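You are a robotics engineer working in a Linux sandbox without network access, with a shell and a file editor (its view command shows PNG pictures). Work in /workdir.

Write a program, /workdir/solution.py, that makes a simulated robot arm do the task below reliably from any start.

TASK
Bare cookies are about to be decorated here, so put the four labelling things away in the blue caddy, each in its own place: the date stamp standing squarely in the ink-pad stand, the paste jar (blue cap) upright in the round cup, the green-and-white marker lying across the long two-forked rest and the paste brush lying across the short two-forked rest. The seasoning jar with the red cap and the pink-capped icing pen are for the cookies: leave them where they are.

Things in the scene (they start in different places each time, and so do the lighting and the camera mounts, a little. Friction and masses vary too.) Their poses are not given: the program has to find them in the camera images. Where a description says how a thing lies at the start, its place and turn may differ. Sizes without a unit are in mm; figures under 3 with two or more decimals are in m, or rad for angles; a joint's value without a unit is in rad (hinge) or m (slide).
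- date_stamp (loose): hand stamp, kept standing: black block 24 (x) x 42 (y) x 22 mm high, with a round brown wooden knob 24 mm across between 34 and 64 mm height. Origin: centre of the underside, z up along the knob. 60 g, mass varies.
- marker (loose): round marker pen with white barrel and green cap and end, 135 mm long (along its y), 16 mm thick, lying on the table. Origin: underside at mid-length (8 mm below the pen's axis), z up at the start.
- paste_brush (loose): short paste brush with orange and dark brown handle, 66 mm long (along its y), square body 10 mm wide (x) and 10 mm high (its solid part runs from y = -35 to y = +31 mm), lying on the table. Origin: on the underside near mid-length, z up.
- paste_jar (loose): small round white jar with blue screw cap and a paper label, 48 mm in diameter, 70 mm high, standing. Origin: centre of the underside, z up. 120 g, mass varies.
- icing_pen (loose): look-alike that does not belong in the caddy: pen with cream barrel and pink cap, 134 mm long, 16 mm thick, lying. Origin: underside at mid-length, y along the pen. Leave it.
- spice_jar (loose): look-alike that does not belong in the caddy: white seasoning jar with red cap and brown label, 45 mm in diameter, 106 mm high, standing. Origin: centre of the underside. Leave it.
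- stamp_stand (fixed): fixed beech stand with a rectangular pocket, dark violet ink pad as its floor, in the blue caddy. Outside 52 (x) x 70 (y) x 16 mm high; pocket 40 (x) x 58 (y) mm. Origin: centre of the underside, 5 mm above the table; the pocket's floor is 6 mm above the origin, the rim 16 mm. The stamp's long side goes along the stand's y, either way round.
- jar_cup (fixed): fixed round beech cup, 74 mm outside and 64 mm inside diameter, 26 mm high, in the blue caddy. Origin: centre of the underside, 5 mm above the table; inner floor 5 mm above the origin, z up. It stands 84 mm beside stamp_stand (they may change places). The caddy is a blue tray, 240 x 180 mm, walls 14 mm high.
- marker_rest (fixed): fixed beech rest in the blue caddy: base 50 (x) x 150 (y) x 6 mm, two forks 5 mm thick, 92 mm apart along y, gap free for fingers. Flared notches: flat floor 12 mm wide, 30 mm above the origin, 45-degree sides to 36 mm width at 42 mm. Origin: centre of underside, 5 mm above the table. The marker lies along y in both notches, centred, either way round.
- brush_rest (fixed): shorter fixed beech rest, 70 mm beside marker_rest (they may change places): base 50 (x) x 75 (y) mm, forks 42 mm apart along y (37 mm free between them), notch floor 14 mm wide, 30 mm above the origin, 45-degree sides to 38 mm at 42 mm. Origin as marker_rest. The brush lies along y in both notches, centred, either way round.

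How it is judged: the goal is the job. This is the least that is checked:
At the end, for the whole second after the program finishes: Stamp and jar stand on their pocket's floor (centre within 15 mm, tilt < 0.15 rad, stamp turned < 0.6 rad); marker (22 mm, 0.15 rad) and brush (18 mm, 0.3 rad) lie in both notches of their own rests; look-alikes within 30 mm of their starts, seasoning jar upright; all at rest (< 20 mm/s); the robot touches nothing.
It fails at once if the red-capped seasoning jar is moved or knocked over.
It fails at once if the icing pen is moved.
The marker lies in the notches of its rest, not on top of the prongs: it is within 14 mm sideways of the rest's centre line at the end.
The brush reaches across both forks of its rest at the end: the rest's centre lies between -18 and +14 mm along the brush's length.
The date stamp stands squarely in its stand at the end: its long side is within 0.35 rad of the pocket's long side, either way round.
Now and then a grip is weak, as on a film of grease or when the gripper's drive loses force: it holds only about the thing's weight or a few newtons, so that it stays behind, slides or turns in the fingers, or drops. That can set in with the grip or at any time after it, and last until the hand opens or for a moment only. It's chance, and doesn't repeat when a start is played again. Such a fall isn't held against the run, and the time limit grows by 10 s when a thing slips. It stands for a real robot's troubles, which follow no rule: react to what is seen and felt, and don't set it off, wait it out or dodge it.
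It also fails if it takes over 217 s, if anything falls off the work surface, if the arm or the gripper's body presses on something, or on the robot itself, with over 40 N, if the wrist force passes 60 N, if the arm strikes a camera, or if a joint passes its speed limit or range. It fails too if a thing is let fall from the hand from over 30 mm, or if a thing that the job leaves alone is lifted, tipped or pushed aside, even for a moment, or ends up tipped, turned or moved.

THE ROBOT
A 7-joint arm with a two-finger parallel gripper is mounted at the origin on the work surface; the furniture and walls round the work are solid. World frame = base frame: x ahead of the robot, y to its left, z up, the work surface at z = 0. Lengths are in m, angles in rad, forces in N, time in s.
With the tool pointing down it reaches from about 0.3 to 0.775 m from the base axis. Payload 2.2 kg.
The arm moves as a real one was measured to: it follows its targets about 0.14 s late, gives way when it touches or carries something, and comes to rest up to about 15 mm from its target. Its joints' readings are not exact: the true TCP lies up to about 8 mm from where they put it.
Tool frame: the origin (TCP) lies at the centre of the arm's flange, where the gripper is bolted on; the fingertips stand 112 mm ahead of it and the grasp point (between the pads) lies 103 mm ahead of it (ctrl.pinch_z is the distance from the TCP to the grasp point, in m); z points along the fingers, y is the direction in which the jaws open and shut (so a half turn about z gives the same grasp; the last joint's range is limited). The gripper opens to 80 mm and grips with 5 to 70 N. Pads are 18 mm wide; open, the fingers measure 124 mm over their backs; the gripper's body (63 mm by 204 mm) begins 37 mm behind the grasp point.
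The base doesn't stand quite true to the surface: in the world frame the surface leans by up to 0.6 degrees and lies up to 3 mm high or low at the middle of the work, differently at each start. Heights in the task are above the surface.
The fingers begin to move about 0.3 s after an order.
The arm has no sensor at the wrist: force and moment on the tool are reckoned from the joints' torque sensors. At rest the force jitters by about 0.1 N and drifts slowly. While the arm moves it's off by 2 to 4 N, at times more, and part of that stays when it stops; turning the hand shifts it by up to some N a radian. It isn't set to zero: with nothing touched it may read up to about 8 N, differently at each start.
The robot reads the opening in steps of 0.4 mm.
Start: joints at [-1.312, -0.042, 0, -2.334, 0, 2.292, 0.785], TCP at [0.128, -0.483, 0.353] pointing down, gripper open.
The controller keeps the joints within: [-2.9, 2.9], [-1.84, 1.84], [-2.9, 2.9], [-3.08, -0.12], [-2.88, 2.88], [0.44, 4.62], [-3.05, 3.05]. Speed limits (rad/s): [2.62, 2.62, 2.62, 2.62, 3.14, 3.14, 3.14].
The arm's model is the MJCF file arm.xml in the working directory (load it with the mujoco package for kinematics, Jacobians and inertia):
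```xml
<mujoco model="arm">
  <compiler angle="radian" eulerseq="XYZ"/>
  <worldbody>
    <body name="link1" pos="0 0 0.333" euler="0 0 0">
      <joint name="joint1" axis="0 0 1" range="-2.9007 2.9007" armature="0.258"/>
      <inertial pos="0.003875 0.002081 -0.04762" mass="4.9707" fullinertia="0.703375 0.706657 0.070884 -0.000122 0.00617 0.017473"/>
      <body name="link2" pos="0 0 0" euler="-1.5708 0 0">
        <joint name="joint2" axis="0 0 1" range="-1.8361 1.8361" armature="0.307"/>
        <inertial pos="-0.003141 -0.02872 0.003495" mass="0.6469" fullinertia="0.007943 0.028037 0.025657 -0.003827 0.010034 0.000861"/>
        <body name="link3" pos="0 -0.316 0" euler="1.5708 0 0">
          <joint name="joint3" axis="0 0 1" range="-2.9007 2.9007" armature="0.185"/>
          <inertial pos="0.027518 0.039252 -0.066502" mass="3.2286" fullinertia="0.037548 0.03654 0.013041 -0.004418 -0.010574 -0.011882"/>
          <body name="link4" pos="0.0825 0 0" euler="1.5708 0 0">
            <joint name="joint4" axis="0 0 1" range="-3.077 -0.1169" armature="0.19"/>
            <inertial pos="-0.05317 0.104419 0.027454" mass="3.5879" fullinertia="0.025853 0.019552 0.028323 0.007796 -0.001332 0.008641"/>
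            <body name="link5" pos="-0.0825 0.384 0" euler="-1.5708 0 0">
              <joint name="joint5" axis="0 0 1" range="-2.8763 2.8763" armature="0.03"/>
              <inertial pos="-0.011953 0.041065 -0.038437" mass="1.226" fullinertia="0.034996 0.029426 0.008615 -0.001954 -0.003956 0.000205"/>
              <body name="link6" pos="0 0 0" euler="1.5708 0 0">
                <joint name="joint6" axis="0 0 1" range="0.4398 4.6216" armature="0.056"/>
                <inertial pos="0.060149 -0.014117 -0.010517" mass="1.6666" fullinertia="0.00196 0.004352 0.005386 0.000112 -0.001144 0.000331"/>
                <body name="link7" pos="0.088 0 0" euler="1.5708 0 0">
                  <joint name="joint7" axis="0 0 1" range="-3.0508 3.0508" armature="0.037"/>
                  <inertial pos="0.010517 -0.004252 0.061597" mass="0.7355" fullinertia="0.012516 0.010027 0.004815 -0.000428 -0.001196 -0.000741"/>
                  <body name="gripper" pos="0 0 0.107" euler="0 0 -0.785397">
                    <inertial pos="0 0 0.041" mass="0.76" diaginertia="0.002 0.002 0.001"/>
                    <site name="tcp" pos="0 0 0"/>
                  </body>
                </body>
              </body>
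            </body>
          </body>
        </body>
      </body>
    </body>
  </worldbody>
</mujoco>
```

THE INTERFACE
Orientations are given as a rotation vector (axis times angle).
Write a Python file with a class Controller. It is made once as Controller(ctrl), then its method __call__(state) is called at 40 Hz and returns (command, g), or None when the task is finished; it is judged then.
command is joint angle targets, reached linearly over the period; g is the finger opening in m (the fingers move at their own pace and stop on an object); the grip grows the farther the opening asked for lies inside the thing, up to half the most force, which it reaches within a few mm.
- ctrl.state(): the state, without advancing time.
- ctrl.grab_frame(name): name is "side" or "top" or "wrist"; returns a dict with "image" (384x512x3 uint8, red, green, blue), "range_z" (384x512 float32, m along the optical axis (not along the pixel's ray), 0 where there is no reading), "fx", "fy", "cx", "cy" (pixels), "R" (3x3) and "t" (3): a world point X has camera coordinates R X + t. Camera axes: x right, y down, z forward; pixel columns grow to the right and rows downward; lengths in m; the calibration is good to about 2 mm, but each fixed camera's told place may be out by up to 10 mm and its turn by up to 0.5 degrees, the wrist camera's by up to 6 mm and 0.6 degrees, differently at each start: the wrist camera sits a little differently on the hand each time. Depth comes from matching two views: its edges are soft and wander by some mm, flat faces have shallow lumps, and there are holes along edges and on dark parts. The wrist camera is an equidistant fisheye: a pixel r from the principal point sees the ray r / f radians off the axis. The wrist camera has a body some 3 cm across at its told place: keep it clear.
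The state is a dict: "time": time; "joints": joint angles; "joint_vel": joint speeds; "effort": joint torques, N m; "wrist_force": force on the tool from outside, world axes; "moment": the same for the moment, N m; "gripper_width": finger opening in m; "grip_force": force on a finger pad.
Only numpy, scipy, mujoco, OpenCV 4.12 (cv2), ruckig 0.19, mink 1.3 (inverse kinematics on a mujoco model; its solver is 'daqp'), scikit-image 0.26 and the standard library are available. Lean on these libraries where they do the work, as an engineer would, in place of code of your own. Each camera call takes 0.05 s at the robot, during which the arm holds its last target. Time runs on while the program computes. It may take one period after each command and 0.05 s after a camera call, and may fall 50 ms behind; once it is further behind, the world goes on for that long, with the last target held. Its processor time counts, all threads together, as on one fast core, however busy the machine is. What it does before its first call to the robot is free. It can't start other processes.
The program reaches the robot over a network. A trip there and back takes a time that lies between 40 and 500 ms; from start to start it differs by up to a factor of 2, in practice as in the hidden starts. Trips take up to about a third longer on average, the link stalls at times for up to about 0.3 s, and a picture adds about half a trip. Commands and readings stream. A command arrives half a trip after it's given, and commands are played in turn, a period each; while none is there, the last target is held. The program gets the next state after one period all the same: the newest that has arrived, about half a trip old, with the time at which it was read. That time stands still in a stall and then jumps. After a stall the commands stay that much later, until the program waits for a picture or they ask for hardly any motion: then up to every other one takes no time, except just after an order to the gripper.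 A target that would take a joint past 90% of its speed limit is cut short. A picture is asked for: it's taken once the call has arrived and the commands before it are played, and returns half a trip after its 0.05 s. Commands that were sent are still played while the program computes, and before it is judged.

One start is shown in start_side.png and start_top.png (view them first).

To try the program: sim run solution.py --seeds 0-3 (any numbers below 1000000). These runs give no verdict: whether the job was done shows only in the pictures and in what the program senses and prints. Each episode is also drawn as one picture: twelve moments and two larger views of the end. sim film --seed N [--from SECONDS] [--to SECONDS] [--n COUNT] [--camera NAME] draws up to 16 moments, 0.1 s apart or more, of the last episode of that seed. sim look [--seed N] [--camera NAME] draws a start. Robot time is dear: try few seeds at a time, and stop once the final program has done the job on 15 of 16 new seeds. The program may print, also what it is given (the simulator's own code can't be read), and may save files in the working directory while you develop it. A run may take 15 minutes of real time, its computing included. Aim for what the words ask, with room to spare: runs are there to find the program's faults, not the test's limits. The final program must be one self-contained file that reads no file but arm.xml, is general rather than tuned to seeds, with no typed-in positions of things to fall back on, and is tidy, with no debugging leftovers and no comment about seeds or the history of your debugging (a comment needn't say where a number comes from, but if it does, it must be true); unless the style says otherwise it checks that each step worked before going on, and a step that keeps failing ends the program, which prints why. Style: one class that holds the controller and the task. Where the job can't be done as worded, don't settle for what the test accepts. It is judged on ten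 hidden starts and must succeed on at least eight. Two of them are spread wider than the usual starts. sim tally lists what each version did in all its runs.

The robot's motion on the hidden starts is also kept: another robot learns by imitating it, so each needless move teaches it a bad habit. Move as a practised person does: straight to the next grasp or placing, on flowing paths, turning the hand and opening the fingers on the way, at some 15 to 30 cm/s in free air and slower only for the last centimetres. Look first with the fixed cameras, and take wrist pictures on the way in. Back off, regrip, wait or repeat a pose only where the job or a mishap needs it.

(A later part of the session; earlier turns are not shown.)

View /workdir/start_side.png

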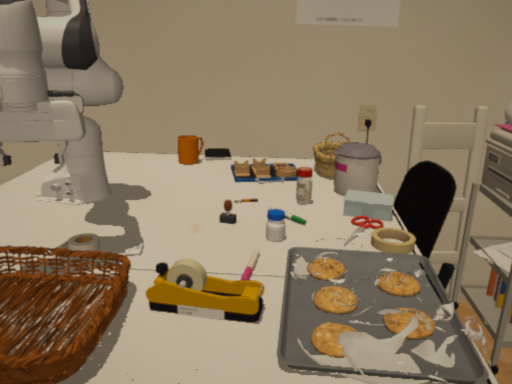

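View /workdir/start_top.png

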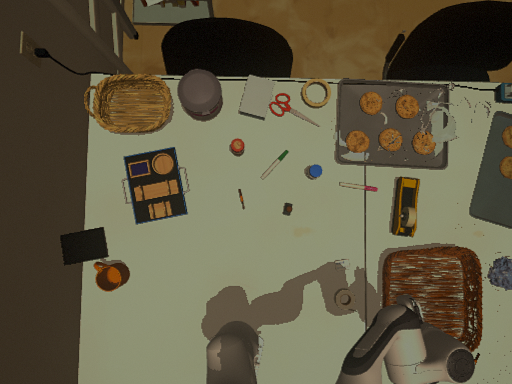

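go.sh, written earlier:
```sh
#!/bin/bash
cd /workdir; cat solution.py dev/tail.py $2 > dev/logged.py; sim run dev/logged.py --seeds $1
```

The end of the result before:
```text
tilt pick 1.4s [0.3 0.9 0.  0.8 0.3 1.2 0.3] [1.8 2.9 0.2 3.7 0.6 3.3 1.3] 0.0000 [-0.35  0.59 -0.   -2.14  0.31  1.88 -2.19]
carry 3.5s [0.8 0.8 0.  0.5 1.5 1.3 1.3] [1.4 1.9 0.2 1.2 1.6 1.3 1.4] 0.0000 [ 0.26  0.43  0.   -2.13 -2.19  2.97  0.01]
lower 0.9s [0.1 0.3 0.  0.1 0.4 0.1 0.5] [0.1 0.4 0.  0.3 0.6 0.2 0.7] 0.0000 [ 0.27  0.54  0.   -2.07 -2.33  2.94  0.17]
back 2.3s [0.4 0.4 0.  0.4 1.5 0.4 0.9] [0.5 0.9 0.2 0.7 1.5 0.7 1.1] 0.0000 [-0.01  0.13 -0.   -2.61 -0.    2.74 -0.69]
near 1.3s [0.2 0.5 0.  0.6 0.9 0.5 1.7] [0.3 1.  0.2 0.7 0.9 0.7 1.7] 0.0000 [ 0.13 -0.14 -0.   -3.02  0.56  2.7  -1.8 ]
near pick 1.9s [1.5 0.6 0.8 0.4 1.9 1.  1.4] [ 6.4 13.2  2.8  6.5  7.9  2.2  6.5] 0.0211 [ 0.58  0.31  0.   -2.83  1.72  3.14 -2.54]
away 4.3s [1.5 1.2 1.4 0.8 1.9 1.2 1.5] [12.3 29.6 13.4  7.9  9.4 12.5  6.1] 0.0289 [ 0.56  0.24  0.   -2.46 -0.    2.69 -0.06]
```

```bash
cd /workdir; python - <<'E'
import sys; sys.path.insert(0,'dev'); from ed import Ed
r=Ed()
r('acceleration = (after - 2 * joints + before) / DT ** 2','acceleration = np.clip((after - 2 * joints + before) / DT ** 2, -5, 5)')
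t=Ed('dev/tail.py')
t('np.set_printoptions(precision=1','import warnings; warnings.simplefilter("ignore",UserWarning)\nnp.set_printoptions(precision=1')
t("s.say(f'   shift {o*1000} track {s._err()} floor {s.floor*1000:.1f}'); ","")
E
(cat dev/fault.py; echo "FAULTS={'marker':[(.14,.3,.006)],'brush':[(.13,.3,.006)],'stamp':[(.12,.3,.006)],'jar':[(.12,.3,.006)]}") > dev/f1.py
dev/go.sh 111-112 dev/f1.py
```

```text
seed 111: ran (101.64 s, 5.76 s of it while the program computed)
  peaks (forces smoothed over 0.04 s; joint_speed as a share of its limit): {'wrist_N': 4.43, 'joint_speed': 0.55}
  printed:
      3.2 s     grasp brush [ 384.8 -355.3   10.3] y/p [10.2  0. ] dyaw 0 room 57 open 34
      4.6 s     grip w 9.2 F 35 track [1.7 0.9 0.4] dF -0.8
      7.1 s     INJECT brush at [347.5 184.5 118.4]
      8.2 s  the brush slipped from the fingers
      9.6 s     seat brush [-68.1 -95.4 -37.2] ypr [171.9   0.    0. ] track [-0.  -0.5  1. ] dF -0.2
     12.0 s     seat brush [ -61.7 -100.6  -35.4] ypr [172.3   0.4   0. ] track [ 1.6 -0.7  1.9] dF -0.1
     12.0 s     grasp brush [280.9 208.3  12.3] y/p [178.2  15. ] dyaw 0 room 10 open 34
     13.7 s     grip w 8.8 F 35 track [2.2 0.3 1.9] dF -0.4
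     16.0 s     in hand [4.5 0.  9.1] change [-0.1  0.   0.6] rot [ 0.1 -0.7 -0. ]
     16.0 s     place brush y/p [95.8 14.2] dyaw -0 room 6
     17.9 s     seat brush [ 0.9 -1.4 -0.8] ypr [90.4  0.5 -0. ] track [ 1.1 -1.3  0.7] dF -0.7
     17.9 s  the brush is in its place
     20.5 s     grasp marker [456.  -64.3  10.3] y/p [84.5  0. ] dyaw 3 room 20 open 40
     22.1 s     grip w 15.4 F 17 track [ 1.1 -0.6  0.6] dF 1.0
     23.4 s     INJECT marker at [429.3 180.4 121.6]
     24.6 s  the marker slipped from the fingers
     25.5 s     seat marker [ -5.8 -26.9  -6.6] ypr [98.7 17.   0. ] track [ 0.4 -0.8  0.6] dF -1.8
     27.4 s     seat marker [ -6.  -21.5  -8.1] ypr [99.2 16.3  0. ] track [-0.2 -1.   0.2] dF 0.9
     27.4 s     grasp marker [413.9 241.1  57.4] y/p [104.9  15. ] dyaw 0 room 23 open 40
     29.3 s     grip w 14.6 F 35 track [ 0.6 -0.9  0.3] dF -0.2
     30.7 s     in hand [63.7 -0.   6.7] change [-0.4  0.   1.2] rot [ 0.1 -0.6  0. ]
     30.7 s     place marker y/p [95.9  0. ] dyaw 0 room 6
     32.5 s     seat marker [-2.5 -4.1 -2.5] ypr [89.6 -0.2  0. ] track [ 0.6 -0.5  0.6] dF -1.0
     32.5 s  the marker is in its place
     34.8 s     grasp stamp [533.1  -6.4  48.8] y/p [95.9  0. ] dyaw 0 room 18 open 56
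     36.3 s     grip w 21.6 F 35 track [ 0.6 -0.3  0.3] dF 0.7
     37.7 s     INJECT stamp at [501.8 251.3 135.3]
     38.8 s  the stamp slipped from the fingers
     44.9 s     seat stamp [ 8.7  6.7 22.4] ypr [92.2 90.   0. ] track [ 1.5  1.6 -0.6] dF 0.4
     50.0 s     seat stamp [ 6.8 16.  22.5] ypr [121.3  83.8  30.2] track [ 0.7 -1.4 -0.9] dF -0.4
     50.0 s     grasp stamp [482.4 435.9  38.2] y/p [96.8 50. ] dyaw -1 room 51 open 56
     52.5 s     grip w 16.1 F 30 track [ 2.3 -3.  -2.2] dF 1.1
     55.3 s  the stamp and its place are not seen clearly
     55.9 s  the stamp and its place are not seen clearly
     56.4 s  the stamp and its place are not seen clearly
     61.2 s     seat stamp [ 5.4 10.4 27. ] ypr [ -92.3   70.6 -179.1] track [ 1.9 -3.8 -2. ] dF -1.4
     63.0 s     seat stamp [ 2.7 15.2 22.9] ypr [86.6 84.5  2.3] track [ 1.1 -1.6 -0.5] dF 0.7
     63.0 s     grasp stamp [484.3 434.9  38.6] y/p [90. 50.] dyaw -2 room 53 open 56
     65.4 s     grip w 17.6 F 31 track [ 3.1 -4.1 -2.3] dF 0.2
     68.2 s  the stamp and its place are not seen clearly
     68.8 s  the stamp and its place are not seen clearly
     69.2 s  the stamp and its place are not seen clearly
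     74.1 s     seat stamp [ 6.4 10.2 27.1] ypr [-97.3  70.9 177. ] track [ 2.5 -5.2 -2.7] dF -1.2
     76.2 s     seat stamp [ 4.7 15.1 22. ] ypr [142.5  77.   57.5] track [ 1.  -1.6 -0.4] dF -0.4
     76.2 s     grasp stamp [486.8 434.7  39.2] y/p [90.3 50. ] dyaw -1 room 55 open 56
     78.8 s     grip w 17.9 F 30 track [ 2.7 -3.6 -3.3] dF 1.0
     81.8 s     in hand [-34.4  -0.   38.7] change [-7.3  0.   2.7] rot [ -7.  -25.1   6.7]
     81.8 s  the stamp sits badly in the fingers
     86.8 s     seat stamp [ 6.6  9.7 27. ] ypr [ -94.7   71.4 -178.3] track [ 2.5 -5.  -2.6] dF -0.2
     89.0 s     seat stamp [ 7.5 14.4 22.3] ypr [115.7  81.5  31.6] track [ 0.9 -1.5 -0.3] dF -0.3
     89.0 s     grasp stamp [490.2 434.4  39.6] y/p [89.6 50. ] dyaw 1 room 57 open 56
     91.7 s     grip w 16.8 F 31 track [ 2.9 -3.5 -2.9] dF 1.4
     94.8 s     in hand [-35.7  -0.   37.4] change [-9.   0.   0.9] rot [ 16.2 -27.4 -15.1]
     94.8 s  the stamp sits badly in the fingers
     99.8 s     seat stamp [ 5.3  7.9 26.1] ypr [-104.6   74.   177.7] track [ 2.4 -4.8 -2.6] dF 0.7
    Stopped: the stamp is not in its place after 5 attempts.
    log fbbd5d mount [-2.3  1.1 -1.9]
seed 112: ran (58.6 s, 4.68 s of it while the program computed)
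  peaks (forces smoothed over 0.04 s; joint_speed as a share of its limit): {'wrist_N': 8.81, 'joint_speed': 0.54}
  printed:
      4.1 s     grasp marker [ 487.7 -382.3   10.3] y/p [85.7  0. ] dyaw 0 room 41 open 40
      5.7 s     grip w 14.6 F 35 track [ 1.5  1.1 -0. ] dF 0.1
      7.9 s     INJECT marker at [502.3  97.1 119.4]
      9.3 s  the marker slipped from the fingers
     10.4 s     seat marker [-10.9  -2.3  -0.7] ypr [-64.  -17.6  -0. ] track [ 0.2 -0.5  0.1] dF -0.4
     12.0 s     seat marker [-14.4  -5.9 -14. ] ypr [-64.4 -18.    0. ] track [-0.  -0.8  0.1] dF 0.3
     12.0 s     grasp marker [499.4 174.5  53.1] y/p [103.1  15. ] dyaw -0 room 18 open 40
     14.2 s     grip w 13.5 F 15 track [7.  0.9 0.5] dF 2.4
     15.9 s     in hand [65.2 -0.  -1.6] change [ 1.5  0.  -9.7] rot [-0.   1.4 -0. ]
     15.9 s     place marker y/p [77.6  0. ] dyaw 0 room 8
     18.3 s     seat marker [-1.1 -3.7 -0.6] ypr [-89.3   0.2   0. ] track [ 1.5 -1.  -0. ] dF -0.9
     18.3 s  the marker is in its place
     21.3 s     grasp brush [ 478.2 -254.8   10.3] y/p [41.3  0. ] dyaw -0 room 85 open 34
     22.9 s     grip w 9.2 F 35 track [1.  0.2 0.3] dF 0.8
     24.8 s     INJECT brush at [448.8 120.9 120.3]
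     26.1 s  the brush slipped from the fingers
     27.2 s     seat brush [-76.2 -78.7 -35.8] ypr [ 5.2 -1.7 -0. ] track [ 0.  -0.3  0.5] dF -1.3
     29.2 s     seat brush [-74.9 -79.6 -35.7] ypr [ 8.8 -0.   0. ] track [-0.  -0.4  1.1] dF 0.0
     29.2 s     grasp brush [340.7 191.6  10.3] y/p [-3.8  0. ] dyaw 3 room 26 open 34
     31.1 s     grip w 9.2 F 35 track [0.8 0.1 1.1] dF 0.8
     33.2 s     in hand [-1.3 -0.  10.1] change [-0.5 -0.   3.3] rot [ 0.  -0.2  0. ]
     33.2 s     place brush y/p [77.3  0. ] dyaw -0 room 9
     35.3 s     seat brush [ 0.7 -0.6 -0.6] ypr [90.1  0.5  0. ] track [ 0.6 -0.8  0.5] dF 0.9
     35.3 s  the brush is in its place
     38.2 s     grasp stamp [ 586.6 -101.3   48.9] y/p [92.3  0. ] dyaw 0 room 23 open 56
     39.9 s     grip w 22.0 F 22 track [ 0.5 -0.  -0.1] dF 0.6
     40.9 s     INJECT stamp at [580.7  55.9 135.1]
     42.3 s  the stamp slipped from the fingers
     43.2 s     seat stamp [ -2.1 -79.   10.7] ypr [-11.6 -44.2  70.2] track [ 0.2  0.3 -0.4] dF -1.5
     45.2 s     seat stamp [ -12.1 -123.7   -2. ] ypr [-118.     0.7   66.5] track [ 0.1 -0.1  0.1] dF 0.9
     45.2 s     grasp stamp [498.5  84.6  28.6] y/p [139.7  15. ] dyaw 88 room 16 open 56
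     49.2 s  the fingers did not close on the stamp
     49.2 s     grip w 0.4 F 2 track [5.  1.4 3.3] dF 4.2
     50.6 s     seat stamp [  -8.6 -124.2    1.4] ypr [-118.4   -0.3   91.1] track [0.6 0.  0.7] dF -2.1
     52.1 s     seat stamp [  -7.8 -123.5    1.3] ypr [-117.7    0.3   91.2] track [0.1 0.  0.6] dF -1.6
     52.1 s     grasp stamp [499.5  87.2  13.9] y/p [139.7  40. ] dyaw 1 room -13 open 56
     52.1 s  no room for the hand at the stamp
     52.8 s     seat stamp [  -8.3 -124.     1.5] ypr [-118.3    0.2   91.4] track [0.2 0.  0.5] dF -1.8
     54.0 s     seat stamp [  -8.2 -123.8    1.4] ypr [-118.1    0.2   91.2] track [0.3 0.  0.5] dF -1.8
     54.0 s     grasp stamp [499.4  87.4  13.9] y/p [139.3  40. ] dyaw 0 room -12 open 56
     54.0 s  no room for the hand at the stamp
     54.7 s     seat stamp [  -8.6 -124.1    1.3] ypr [-118.2   -0.    91.4] track [0.3 0.  0.5] dF -1.8
     55.9 s     seat stamp [  -8.3 -124.     1.3] ypr [-118.4   -0.1   91.2] track [0.5 0.2 0.5] dF -1.7
     55.9 s     grasp stamp [499.3  87.1  13.9] y/p [138.9  40. ] dyaw -0 room -10 open 56
     55.9 s  no room for the hand at the stamp
     56.6 s     seat stamp [  -8.4 -124.2    1.5] ypr [-118.5    0.2   91.6] track [0.5 0.2 0.5] dF -1.8
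    Stopped: the stamp is not in its place after 5 attempts.
    log c175d0 mount [ 0.4  3.2 -2.1]
seed 111 drawn, picture: /workdir/pics/film_51_111.png
seed 112 drawn, picture: /workdir/pics/film_51_112.png
2 run
```

```bash
cd /workdir; cat > dev/pick.py <<'E'
import sys,pickle,cv2,numpy as np
ims=[]
for a in sys.argv[1:]:
    k,ts=a.split(':'); fr=pickle.load(open(f'/workdir/logs/{k}.pkl','rb'))[1]
    for t in ts.split(','):
        f=min(fr,key=lambda f:abs(f['state']['time']-float(t))); im=f['frame']['image'][...,::-1].copy(); cv2.putText(im,k+' %.1f'%f['state']['time'],(5,20),0,.7,(0,0,255),2); ims.append(im)
ims+=[ims[0]*0]*(-len(ims)%4)
cv2.imwrite('/workdir/pics/a.png',np.vstack([np.hstack(ims[i:i+4]) for i in range(0,len(ims),4)]))
E
python dev/pick.py fbbd5d:25.5,27.4,32.5,39.6,44.9,50,55.3,81.8 c175d0:10.4,12,15.9,18.3,29.2,43.2,45.2,52.1
```

View /workdir/pics/a.png

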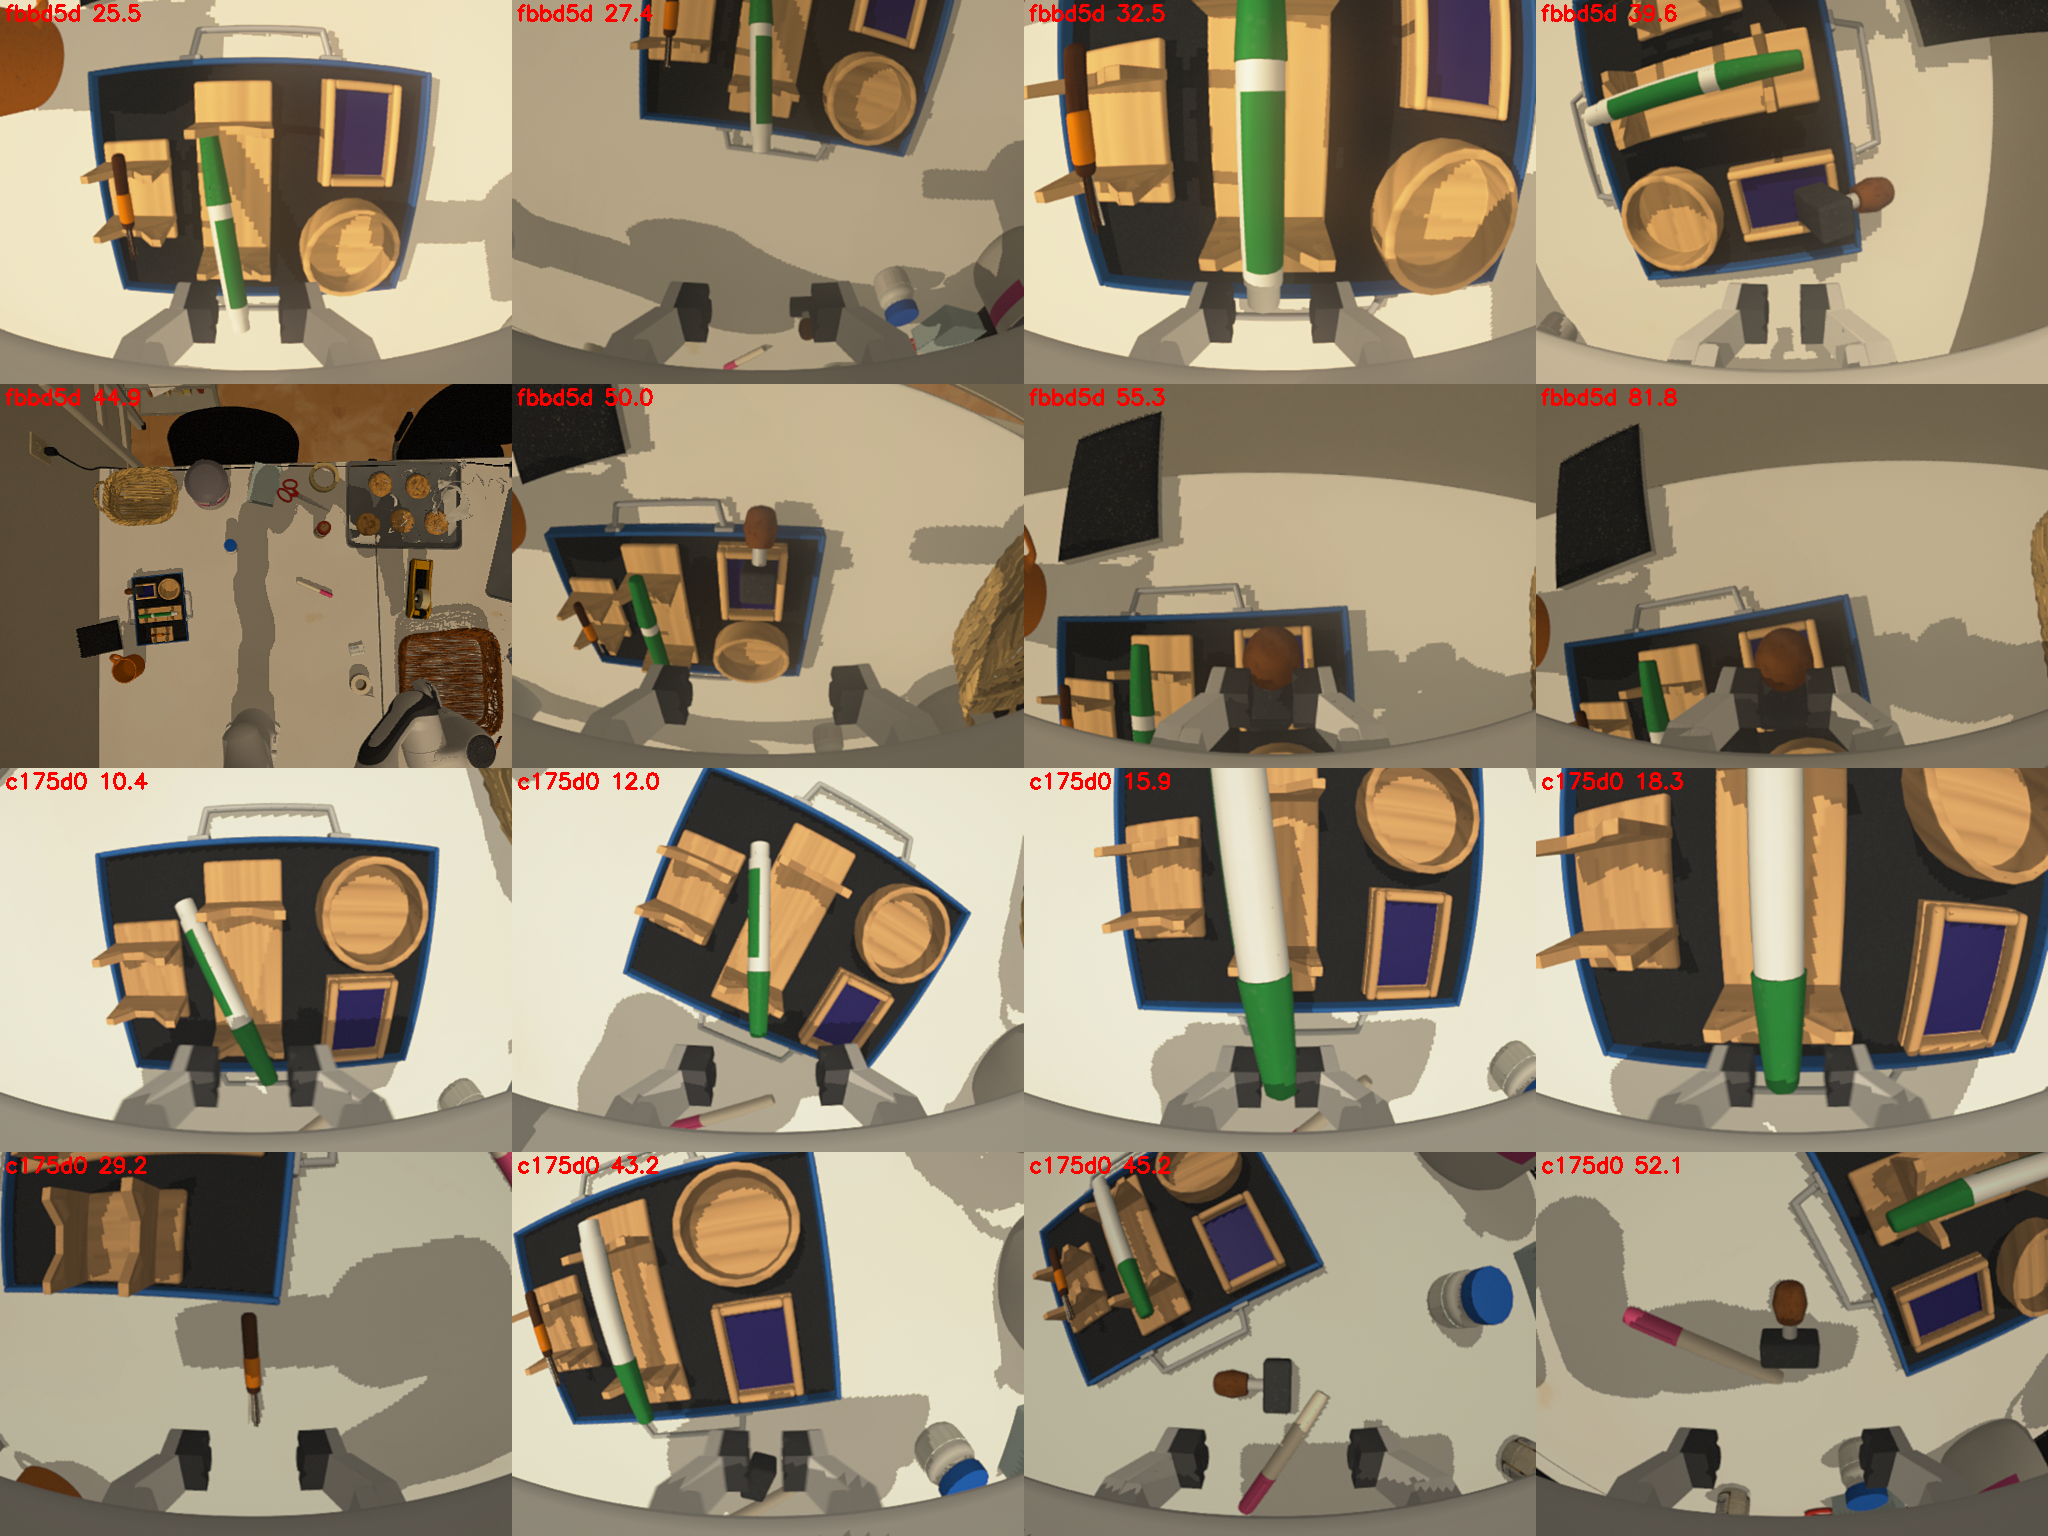

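```bash
cd /workdir; cat > dev/t8.py <<'E'
from replay import *
from scipy.spatial.transform import Rotation as Ro
rows=[]
for k,ts in (('fbbd5d',(39.6,50,55.3,81.8)),('c175d0',(43.2,45.2,52.1))):
    c,F,fr,log=load(k)
    for tt in ts:
        i=int(np.argmin([abs(f['state']['time']-tt) for f in fr])); T=at(c,F,i); t=T['stamp']; t.disturbed=True; v=c.wrist_view(); c.see_caddy(v)
        t0=time.process_time()
        if fr[i]['held']:
            ok=c.see_in_hand(t,v); p=(S.to_world(t.in_hand[0],v.hand),v.hand[1]@t.in_hand[1]); frame=(v.hand[0],S.turn(c.pose[3]))
        else:
            m0=c.match
            def m(*a): r=m0(*a); print('  score',r[0]); return r
            c.match=m; p=c.locate(t,v); del c.match; ok=p is not None
            if p is None: print(k,tt,None); continue
            frame=(p[0]+.03*p[1][:,2],S.turn(S.heading(p[1][:,2])))
        print(k,tt,ok,p[0],p[1][:,2],'%.2f'%(time.process_time()-t0))
        P=S.to_local(v.points[~c.on_caddy(v)],frame); P=P[np.linalg.norm(P,axis=1)<.07]; M=S.to_local(S.to_world(t.skin,p),frame)
        A=np.vstack([M,P]); C=np.vstack([np.tile([255,150,0],(len(M),1)),np.zeros((len(P),3))]).astype(np.uint8)
        rows.append([scat(A,C,a,((-60,60),(-60,40)),4) for a in ((0,2),(0,1))])
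rows+=[[rows[0][0]*0]]*(len(rows)%2)
cv2.imwrite('pics/a.png',tile([rows[i]+rows[i+1] for i in range(0,len(rows),2)]))
E
python dev/t8.py
```

View /workdir/pics/a.png

```text
  score 0.6762789652124354
fbbd5d 39.6 None
  score 0.9547908269887598
fbbd5d 50 True [0.4881 0.3874 0.0336] [-0.1171  0.9888  0.0931] 0.21
fbbd5d 55.3 True [0.4838 0.3647 0.0553] [-0.0212  0.4275  0.9038] 0.06
fbbd5d 81.8 True [0.4841 0.3645 0.0552] [0.0367 0.4243 0.9048] 0.06
  score 0.5160837562695797
c175d0 43.2 True [0.5531 0.0971 0.0219] [-0.6018 -0.7607  0.2431] 0.23
  score 0.9177835258631855
c175d0 45.2 True [0.5322 0.0556 0.0091] [-0.6749  0.6231  0.3954] 0.28
  score 0.9879633523978956
c175d0 52.1 True [0.5368 0.0555 0.0125] [-0.7622  0.647  -0.0217] 0.25
```

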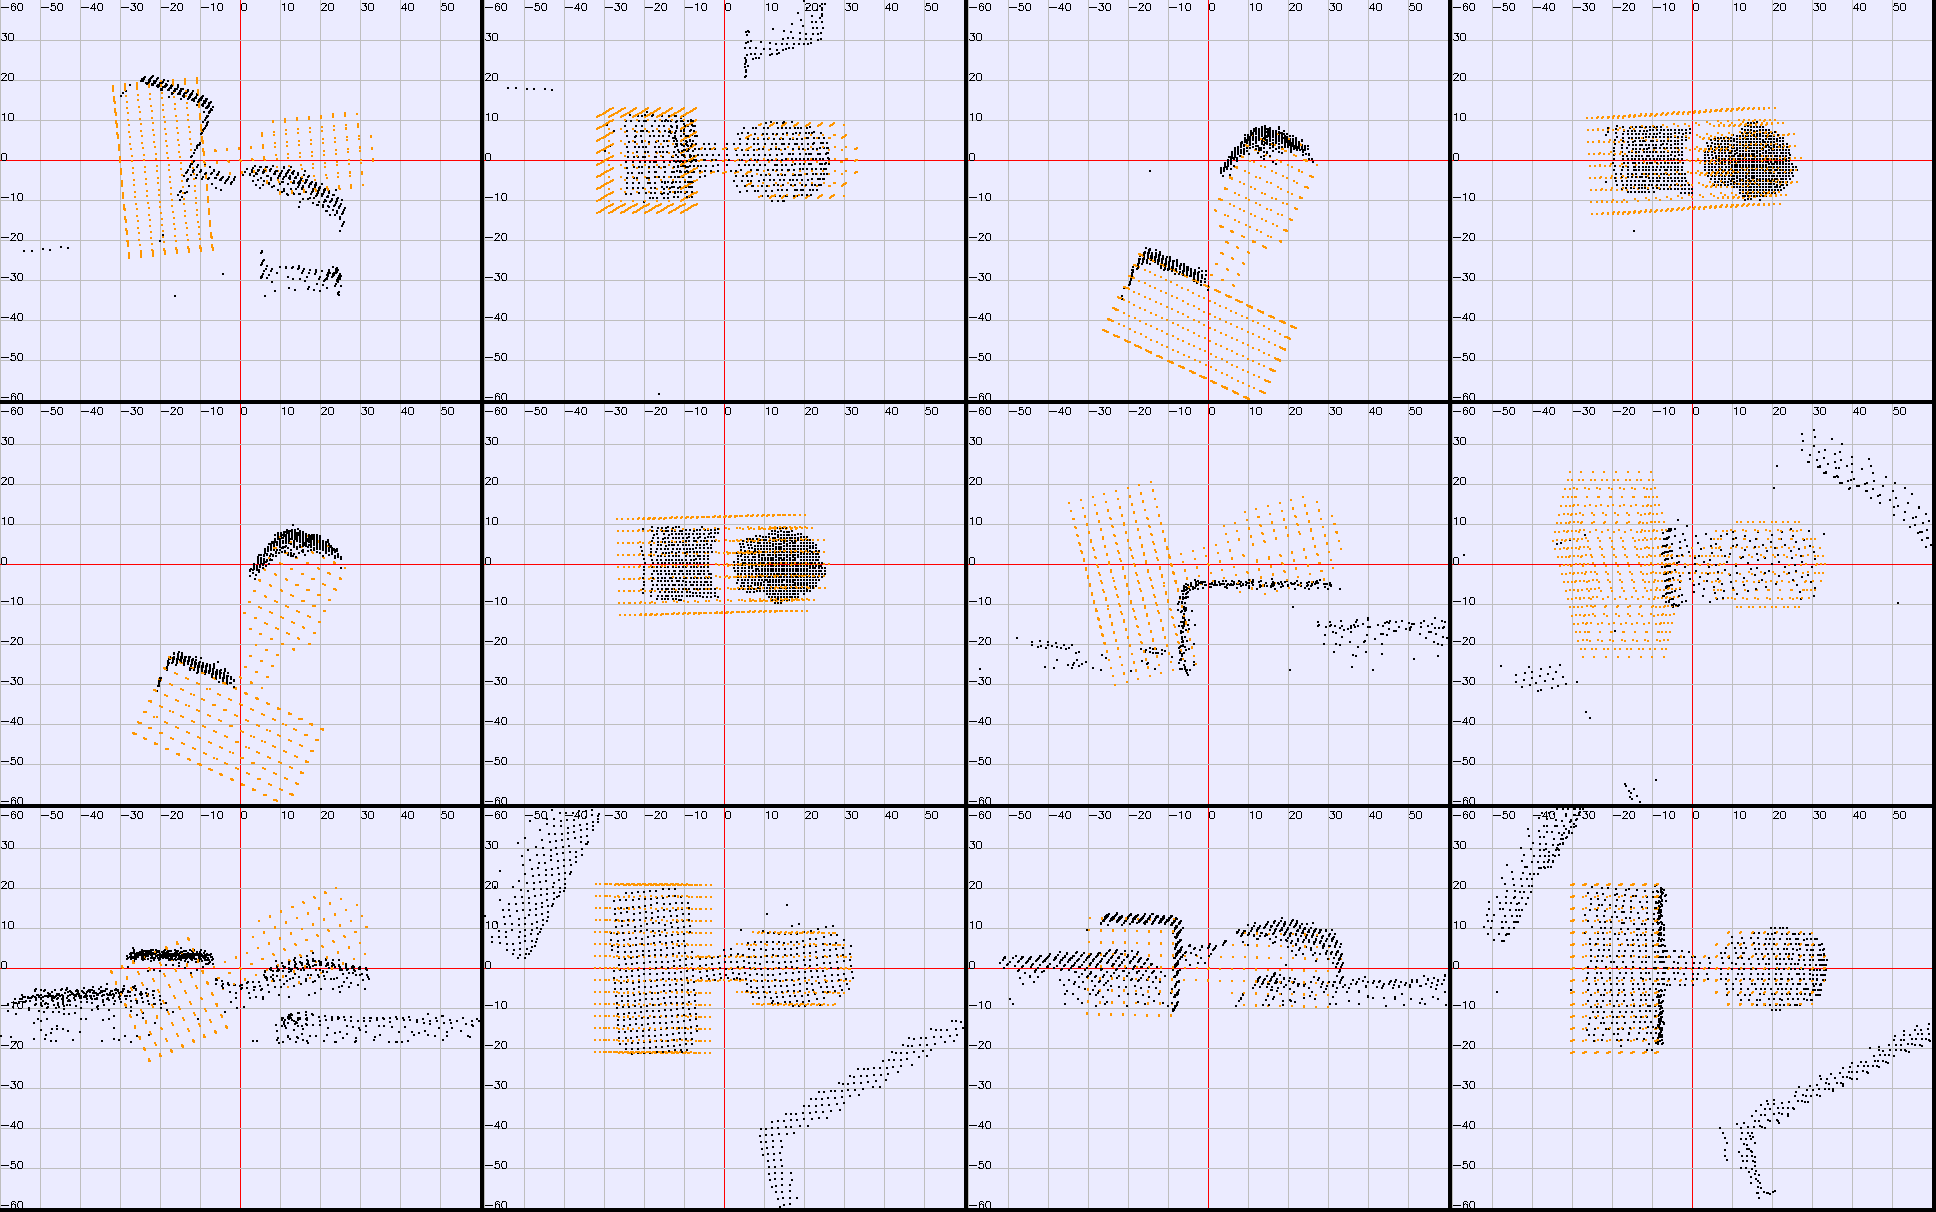

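```bash
cd /workdir; python - <<'E'
import sys; sys.path.insert(0,'dev'); from ed import Ed
r=Ed()
r('''            if (yield from self.pick(thing, plan)) and (yield from self.place(thing)):
                self.put_away.append(thing)
                self.say(f"the {thing.name} is in its place")
            else:
                yield from self.recover(thing)
            if len''','''            if (yield from self.attempt(thing, plan)) or (yield from self.recover(thing)):
                self.put_away.append(thing)
                self.say(f"the {thing.name} is in its place")
            if len''')
r('''    def pick(self, thing, plan):
        look''','''    def attempt(self, thing, plan):
        """Go to the thing, look at it closely and put it away; true if it ends up in its place."""
        look''')
r('''        if self.is_seated(thing):
            return False
        plan = self.plan_grasp(thing, self.neighbours''','''        return self.is_seated(thing) or ((yield from self.pick(thing, view)) and (yield from self.place(thing)))

    def pick(self, thing, view):
        plan = self.plan_grasp(thing, self.neighbours''')
r('self.hold_of(thing, pose, hand_frame(self.measured_pose()))','self.hold_of(thing, thing.pose, hand_frame(self.measured_pose()))')
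r('''            if plan.clearance == UNREACHABLE:
                break
            yield from self.travel(plan.pose + 0.05''','''            if plan.clearance < 0:
                break
            yield from self.travel(plan.pose + 0.05''')
r('''                self.say(f"the {thing.name} sits badly in the fingers")
''','')
r('''            yield from self.put_back(thing)
''','''            self.say(f"the {thing.name} cannot be seated from this hold")
            yield from self.put_aside(thing)
''')
r.between('    def put_back','    def recover','''    def put_aside(self, thing):
        """Set the thing down on a free patch of table, the right way up if the hand allows."""
        spots = np.array([(r * np.cos(a), r * np.sin(a)) for r, a in product(
            np.arange(0.42, 0.63, 0.04), np.arange(-0.8, 0.8, 0.06))])
        free = KDTree(self.obstacles([thing])[:, :2]).query(spots)[0]
        spot = spots[np.argmax(8 * np.minimum(free, 0.14) - np.linalg.norm(spots - self.pose[:2], axis=1))]
        yaw, _ = self.wrist_yaw(spot, self.pose[3])
        load = to_world(thing.skin, thing.in_hand)
        for pitch in (np.clip(self.levelling_pitch(thing, thing.in_hand), -MOST_TILT, MOST_TILT), 0.0):
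            height = max(-(load @ turn(yaw, pitch, np.pi)[2]).min(), self.tip_depth(pitch) + TIP_GAP)
            pose = np.r_[spot, height, yaw, pitch]
            if self.reachable(pose):
                break
        yield from self.travel(pose + 0.04 * UP)
        if not self.grip_lost():
            yield from self.lower(pose)
        if not self.grip_lost():
            yield from self.release(thing)

''')
r.between('''        """After a mishap, find''','    def withdraw','''        """After a mishap, find the thing again; true if it has come to lie in its place."""
        self.held = None
        thing.disturbed = True
        if self.opening == 0:
            self.opening = thing.grasp.opening
            if self.state["gripper_width"] > 0.004:
                yield from self.open_fingers(self.opening)
        yield from self.rise_to(0.12)
        view = self.wrist_view()
        self.see_caddy(view)
        pose = self.locate(thing, view)
        if pose is not None:
            thing.pose = pose
            return self.is_seated(thing)
        pose = self.locate(thing, view, rough=True) or self.locate(thing, self.top_view())
        if pose is None:
            yield from self.travel(self.home)
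            pose = self.locate(thing, self.top_view()) or self.locate(thing, self.top_view())
        if pose is None:
            raise RuntimeError(f"the {thing.name} is lost from sight")
        thing.pose = pose
        return False

''')
r('''            if self.sees_through(thing, view):
                self.say(f"the {thing.name} has left its place")
                yield from self.recover(thing)''','''            if self.sees_through(thing, view) and not (yield from self.recover(thing)):
                self.say(f"the {thing.name} has left its place")
                self.put_away.remove(thing)''')
r('''        """Whether the joints can take a hand pose, coming from the present one."""
''','''        """Whether the hand clears the table in a pose, and the joints can get it there."""
        body_corners = np.array([(-0.033, 0, -0.037), (0.033, 0, -0.037)])
        camera = self.mount[0] + self.mount_error
        heights = to_world(np.vstack([body_corners, camera]), hand_frame(pose))[:, 2] - (0, 0, 0.021)
        if heights.min() < 0.004:
            return False
''')
r('''        x, y, z = in_hand[1][:, thing.axis] * (1, -1, -1)
        pitch = wrap(np.arctan2(z, x), np.pi) if thing.axis == 0 else np.arctan2(-x, z)
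        if abs(pitch) < 0.06 or abs(y) > 0.7:
            pitch = 0.0
''','''        pitch = self.levelling_pitch(thing, in_hand)
''')
r('''    def plan_placing(''','''    @staticmethod
    def levelling_pitch(thing, in_hand):
        """The hand's pitch at which a held bar is level, or a held standing thing upright."""
        x, y, z = in_hand[1][:, thing.axis] * (1, -1, -1)
        pitch = wrap(np.arctan2(z, x), np.pi) if thing.axis == 0 else np.arctan2(-x, z)
        return 0.0 if abs(pitch) < 0.06 or abs(y) > 0.7 else pitch

    def plan_placing(''')
r('abs(pitch) > 1.0:','abs(pitch) > MOST_TILT:')
r('best = SimpleNamespace(cost=1e3,','best = SimpleNamespace(cost=np.inf,')
r('cost += self.plan_placing(thing, hold, width, at_caddy, pose[3]).cost','cost += min(self.plan_placing(thing, hold, width, at_caddy, pose[3]).cost, REGRASP_COST)')
r('self.tip_depth(pitch) + 0.0015','self.tip_depth(pitch) + TIP_GAP')
r('''UNREACHABLE = -1.0
''','''TIP_GAP = 0.0015
MOST_TILT = 1.05
REGRASP_COST = 15.0
UNREACHABLE = -1.0
''')
r('ATTEMPTS = 5','ATTEMPTS = 6')
r('grip=0.0, endwise=0.066)','grip=0.0, slides=(0, -0.024, 0.024), endwise=0.066)')
r('''the shifts from there that its seat allows''','''the shifts from there that are worth trying''')
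# visibility-aware fitting
r('def locate(self, thing, view, near=None):','def locate(self, thing, view, near=None, rough=False):')
r('rolls = (0, np.pi / 2) if thing.name == "stamp" else (0,)','rolls = np.radians((0, 45, 90, 135) if thing.name == "stamp" else (0,))')
r('product(yaws, (0, 25, 60, 90), rolls)','product(yaws[::2], (0, 25, 55, 90, 110), rolls)')
r('        if not view.close:\n            return self.align_outline','        if rough or not view.close:\n            return self.align_outline')
r('self.align_surface(thing, points, guess, thing.disturbed, view.hand)','self.align_surface(thing, points, guess, view, tilting=thing.disturbed)')
r('''                gap = np.min(gaps, axis=0)
''','''                if view.close:      # what lies just in front of a seen point must be air
                    ahead = (self.towards(view, view.points[picked], 0.005) - anchors[:, None]) @ frames + body.anchor
                    covered = covered * ramp(body.shape(ahead), -0.004, 0)
                gap = np.min(gaps, axis=0)
''')
r('picked = near[thin_out(len(near), 500)]','picked = near[thin_out(len(near), 500 if heights else 250)]')
r('''tints={name: tint[keep] for name, tint in view.tints.items()}, close=view.close)''','''tints={name: tint[keep] for name, tint in view.tints.items()},
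                               close=view.close, eye=view.eye)

    @staticmethod
    def towards(view, points, distance):
        """Points moved along their rays towards the camera."""
        rays = view.eye - points
        return points + distance * rays / np.linalg.norm(rays, axis=1, keepdims=True)''')
r('view.close = False','view.close, view.eye = False, -frame["R"].T @ frame["t"]')
r('''        return view

    # ------------------------------------------------------------------ finding''','''        view.eye = to_world(self.mount[0], view.hand)
        return view

    # ------------------------------------------------------------------ finding''')
r.between('    def align_surface','    def centre_bar','''    def align_surface(self, body, points, pose, view, tilting, gates=(0.009, 0.004, 0.002, 0.0015)):
        """Fit the side of a body that faces the wrist camera to its points; None if they disagree."""
        points = points[np.linalg.norm(points - pose[0], axis=1) < 0.17]
        points = points[thin_out(len(points), 5000)]
        nearer = self.towards(view, points, 0.001)

        def gaps_and_facing(pose):
            gaps = body.surface(to_local(points, pose))
            return abs(gaps), body.surface(to_local(nearer, pose)) > gaps - 0.0003

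        for gate in gates:
            gaps, facing = gaps_and_facing(pose)
            own = points[(gaps < gate) & facing]
            if len(own) < 50:
                return None
            own = own[thin_out(len(own), 900)]
            pose = self.adjust(pose, lambda p: body.surface(to_local(own, p)),
                               [0, 1, 2, 3, 4, 5] if tilting else [0, 1, 2, 5], gate / 4)
        gaps, facing = gaps_and_facing(pose)
        if np.sum((gaps < 0.0015) & facing) < 0.55 * np.sum(gaps < 0.005):
            return None
        return self.centre_bar(body, points, pose, view.hand) if body.axis == 0 else pose

''')
r('pose=None)\n\n\nclass','axis=2, pose=None)\n\n\nclass')
r('''        probes = walls[thin_out(len(walls), 200)]
        rays = probes - to_world(self.mount[0], view.hand)
        probes = probes + 0.0025 * rays / np.linalg.norm(rays, axis=1, keepdims=True)
''','''        probes = self.towards(view, walls[thin_out(len(walls), 200)], -0.0025)
''')
r('(position + slide, frame),\n','(position + slide, frame), view,\n')
r('''view.hand[1] @ frame),
                                  tilting=True, viewer=view.hand)''','''view.hand[1] @ frame),
                                  view, tilting=True)''')
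r('''thing.pose,
                                  tilting=True, viewer=view.hand)''','''thing.pose, view, tilting=True)''')
E
sed -i "s/print('  score',r\[0\]); //" dev/t8.py; python dev/t8.py
cat > dev/regress.py <<'E'
from replay import *
import glob
from scipy.spatial.transform import Rotation as Ro
# re-run every logged wrist fit; report the share of agreeing points and any rejected fit
A=S.Controller.align_surface; Q={}
def al(s,body,points,pose,view,tilting,**k):
    r=A(s,body,points,pose,view,tilting,**k)
    if r is not None:
        g=body.surface(S.to_local(points,r)); f=body.surface(S.to_local(s.towards(view,points,.001),r))>g-.0003; g=abs(g)
        s.q=max(s.q,np.sum((g<.0015)&f)/np.sum(g<.005)); s.n=np.sum((g<.0015)&f)
    return r
S.Controller.align_surface=al
for p in sorted(glob.glob('logs/*.pkl')):
    k=p[5:11]; c,F,fr,log=load(k)
    for i,r in enumerate(fr):
        if i<2 or r['name']!='wrist': continue
        T=at(c,F,i); v=c.wrist_view(); jobs=[]
        if r['held']: t=T[r['held']]; jobs=[('caddy',lambda:c.see_caddy(v)),('hand '+t.name,lambda:c.see_in_hand(t,v))]
        elif fr[i-1]['held'] and r['pose'][2]<.07: t=T[fr[i-1]['held']]; jobs=[('seat '+t.name,lambda:c.align_surface(t,v.points[~c.on_caddy(v)],t.pose,v,True))]
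        else:
            t=min((t for t in c.things if t not in c.put_away),key=lambda t:np.linalg.norm((t.pose[0]-c.pose[:3])[:2]),default=None)
            if t and not t.disturbed and np.linalg.norm((t.pose[0]-c.pose[:3])[:2])<.07 and i+1<len(fr) and fr[i+1]['held']==t.name: jobs=[('look '+t.name,lambda:c.locate(t,v,t.pose))]
        for n,j in jobs:
            c.q=0;c.n=0;t0=time.process_time(); ok=j(); Q.setdefault(n,[]).append((c.q,c.n,time.process_time()-t0))
            if not ok or c.q<.65: print(k,'%.1f'%r['state']['time'],n,bool(ok),'%.2f'%c.q)
for n,q in sorted(Q.items()): q=np.array(q); print(n.ljust(12),len(q),'share',np.percentile(q[:,0],[0,20,50]).round(2),'n',np.percentile(q[:,1],[0,20,50]),'t %.2f'%np.median(q[:,2]))
E
export OMP_NUM_THREADS=1 OPENBLAS_NUM_THREADS=1; python dev/regress.py
```

View /workdir/pics/a.png

```text
fbbd5d 39.6 True [0.4767 0.4308 0.01  ] [ 0.1424 -0.702   0.6978] 0.18
fbbd5d 50 None
fbbd5d 55.3 True [0.4838 0.3647 0.0553] [-0.0212  0.4275  0.9038] 0.06
fbbd5d 81.8 True [0.4841 0.3645 0.0552] [0.0367 0.4243 0.9048] 0.05
c175d0 43.2 None
c175d0 45.2 True [0.5334 0.0542 0.0126] [-0.7577  0.6521 -0.025 ] 0.26
c175d0 52.1 True [0.5368 0.0555 0.0125] [-0.7623  0.6469 -0.0217] 0.28
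c175d0 9.3 hand marker False 0.00
c175d0 26.1 hand brush False 0.00
c175d0 42.3 hand stamp False 0.00
fb24be 60.5 hand brush False 0.00
fbbd5d 8.2 hand brush False 0.00
fbbd5d 24.6 hand marker False 0.00
fbbd5d 38.8 hand stamp False 0.00
fbbd5d 55.3 caddy False 0.00
fbbd5d 55.9 caddy False 0.00
fbbd5d 56.4 caddy False 0.00
fbbd5d 68.2 caddy False 0.00
fbbd5d 68.8 caddy False 0.00
fbbd5d 69.2 caddy False 0.00
caddy        50 share [0.   0.96 0.96] n [   0.  2250.2 4419.5] t 0.06
hand brush   12 share [0.   0.14 0.91] n [  0.   25.2 402. ] t 0.03
hand jar     8 share [0.9  0.91 0.91] n [3380. 3599. 3699.] t 0.05
hand marker  12 share [0.   0.98 0.98] n [   0. 1418. 2257.] t 0.04
hand stamp   18 share [0.   0.97 0.98] n [  0.  887.6 934. ] t 0.05
look brush   8 share [0.92 0.93 0.94] n [166.  177.8 203.5] t 0.05
look jar     7 share [0.93 0.94 0.94] n [1608.  1630.8 1685. ] t 0.05
look marker  9 share [0.93 0.95 0.96] n [ 536.  1128.2 1210. ] t 0.03
look stamp   9 share [0.98 0.98 0.98] n [584.  596.4 672. ] t 0.05
seat brush   9 share [0.92 0.93 0.96] n [275.  383.4 582. ] t 0.03
seat jar     8 share [0.9  0.91 0.92] n [3455.  3561.2 3749. ] t 0.06
seat marker  10 share [0.97 0.98 0.99] n [1314.  2222.2 2366. ] t 0.04
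seat stamp   8 share [0.97 0.98 0.99] n [1048. 1713. 1866.] t 0.05
```

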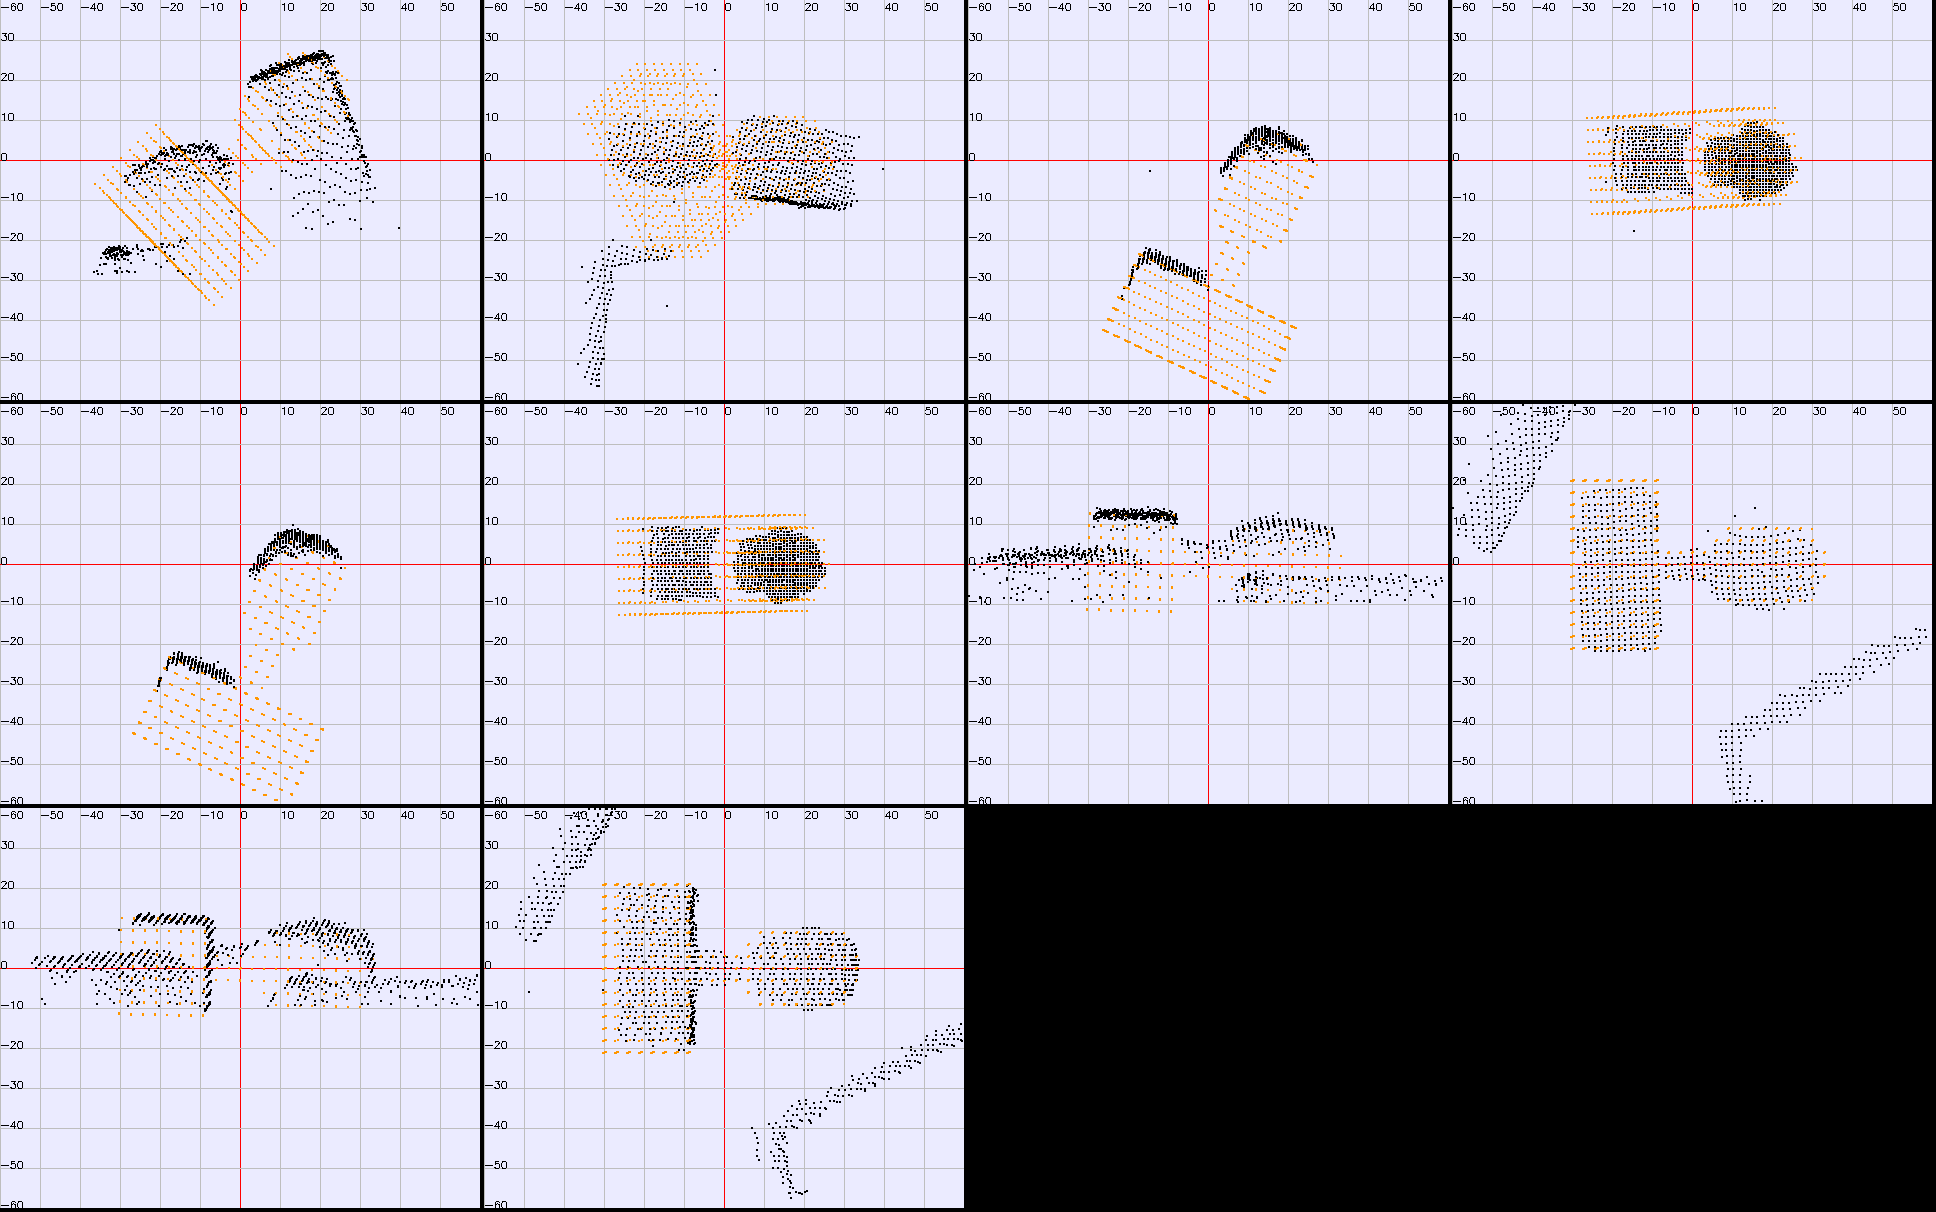

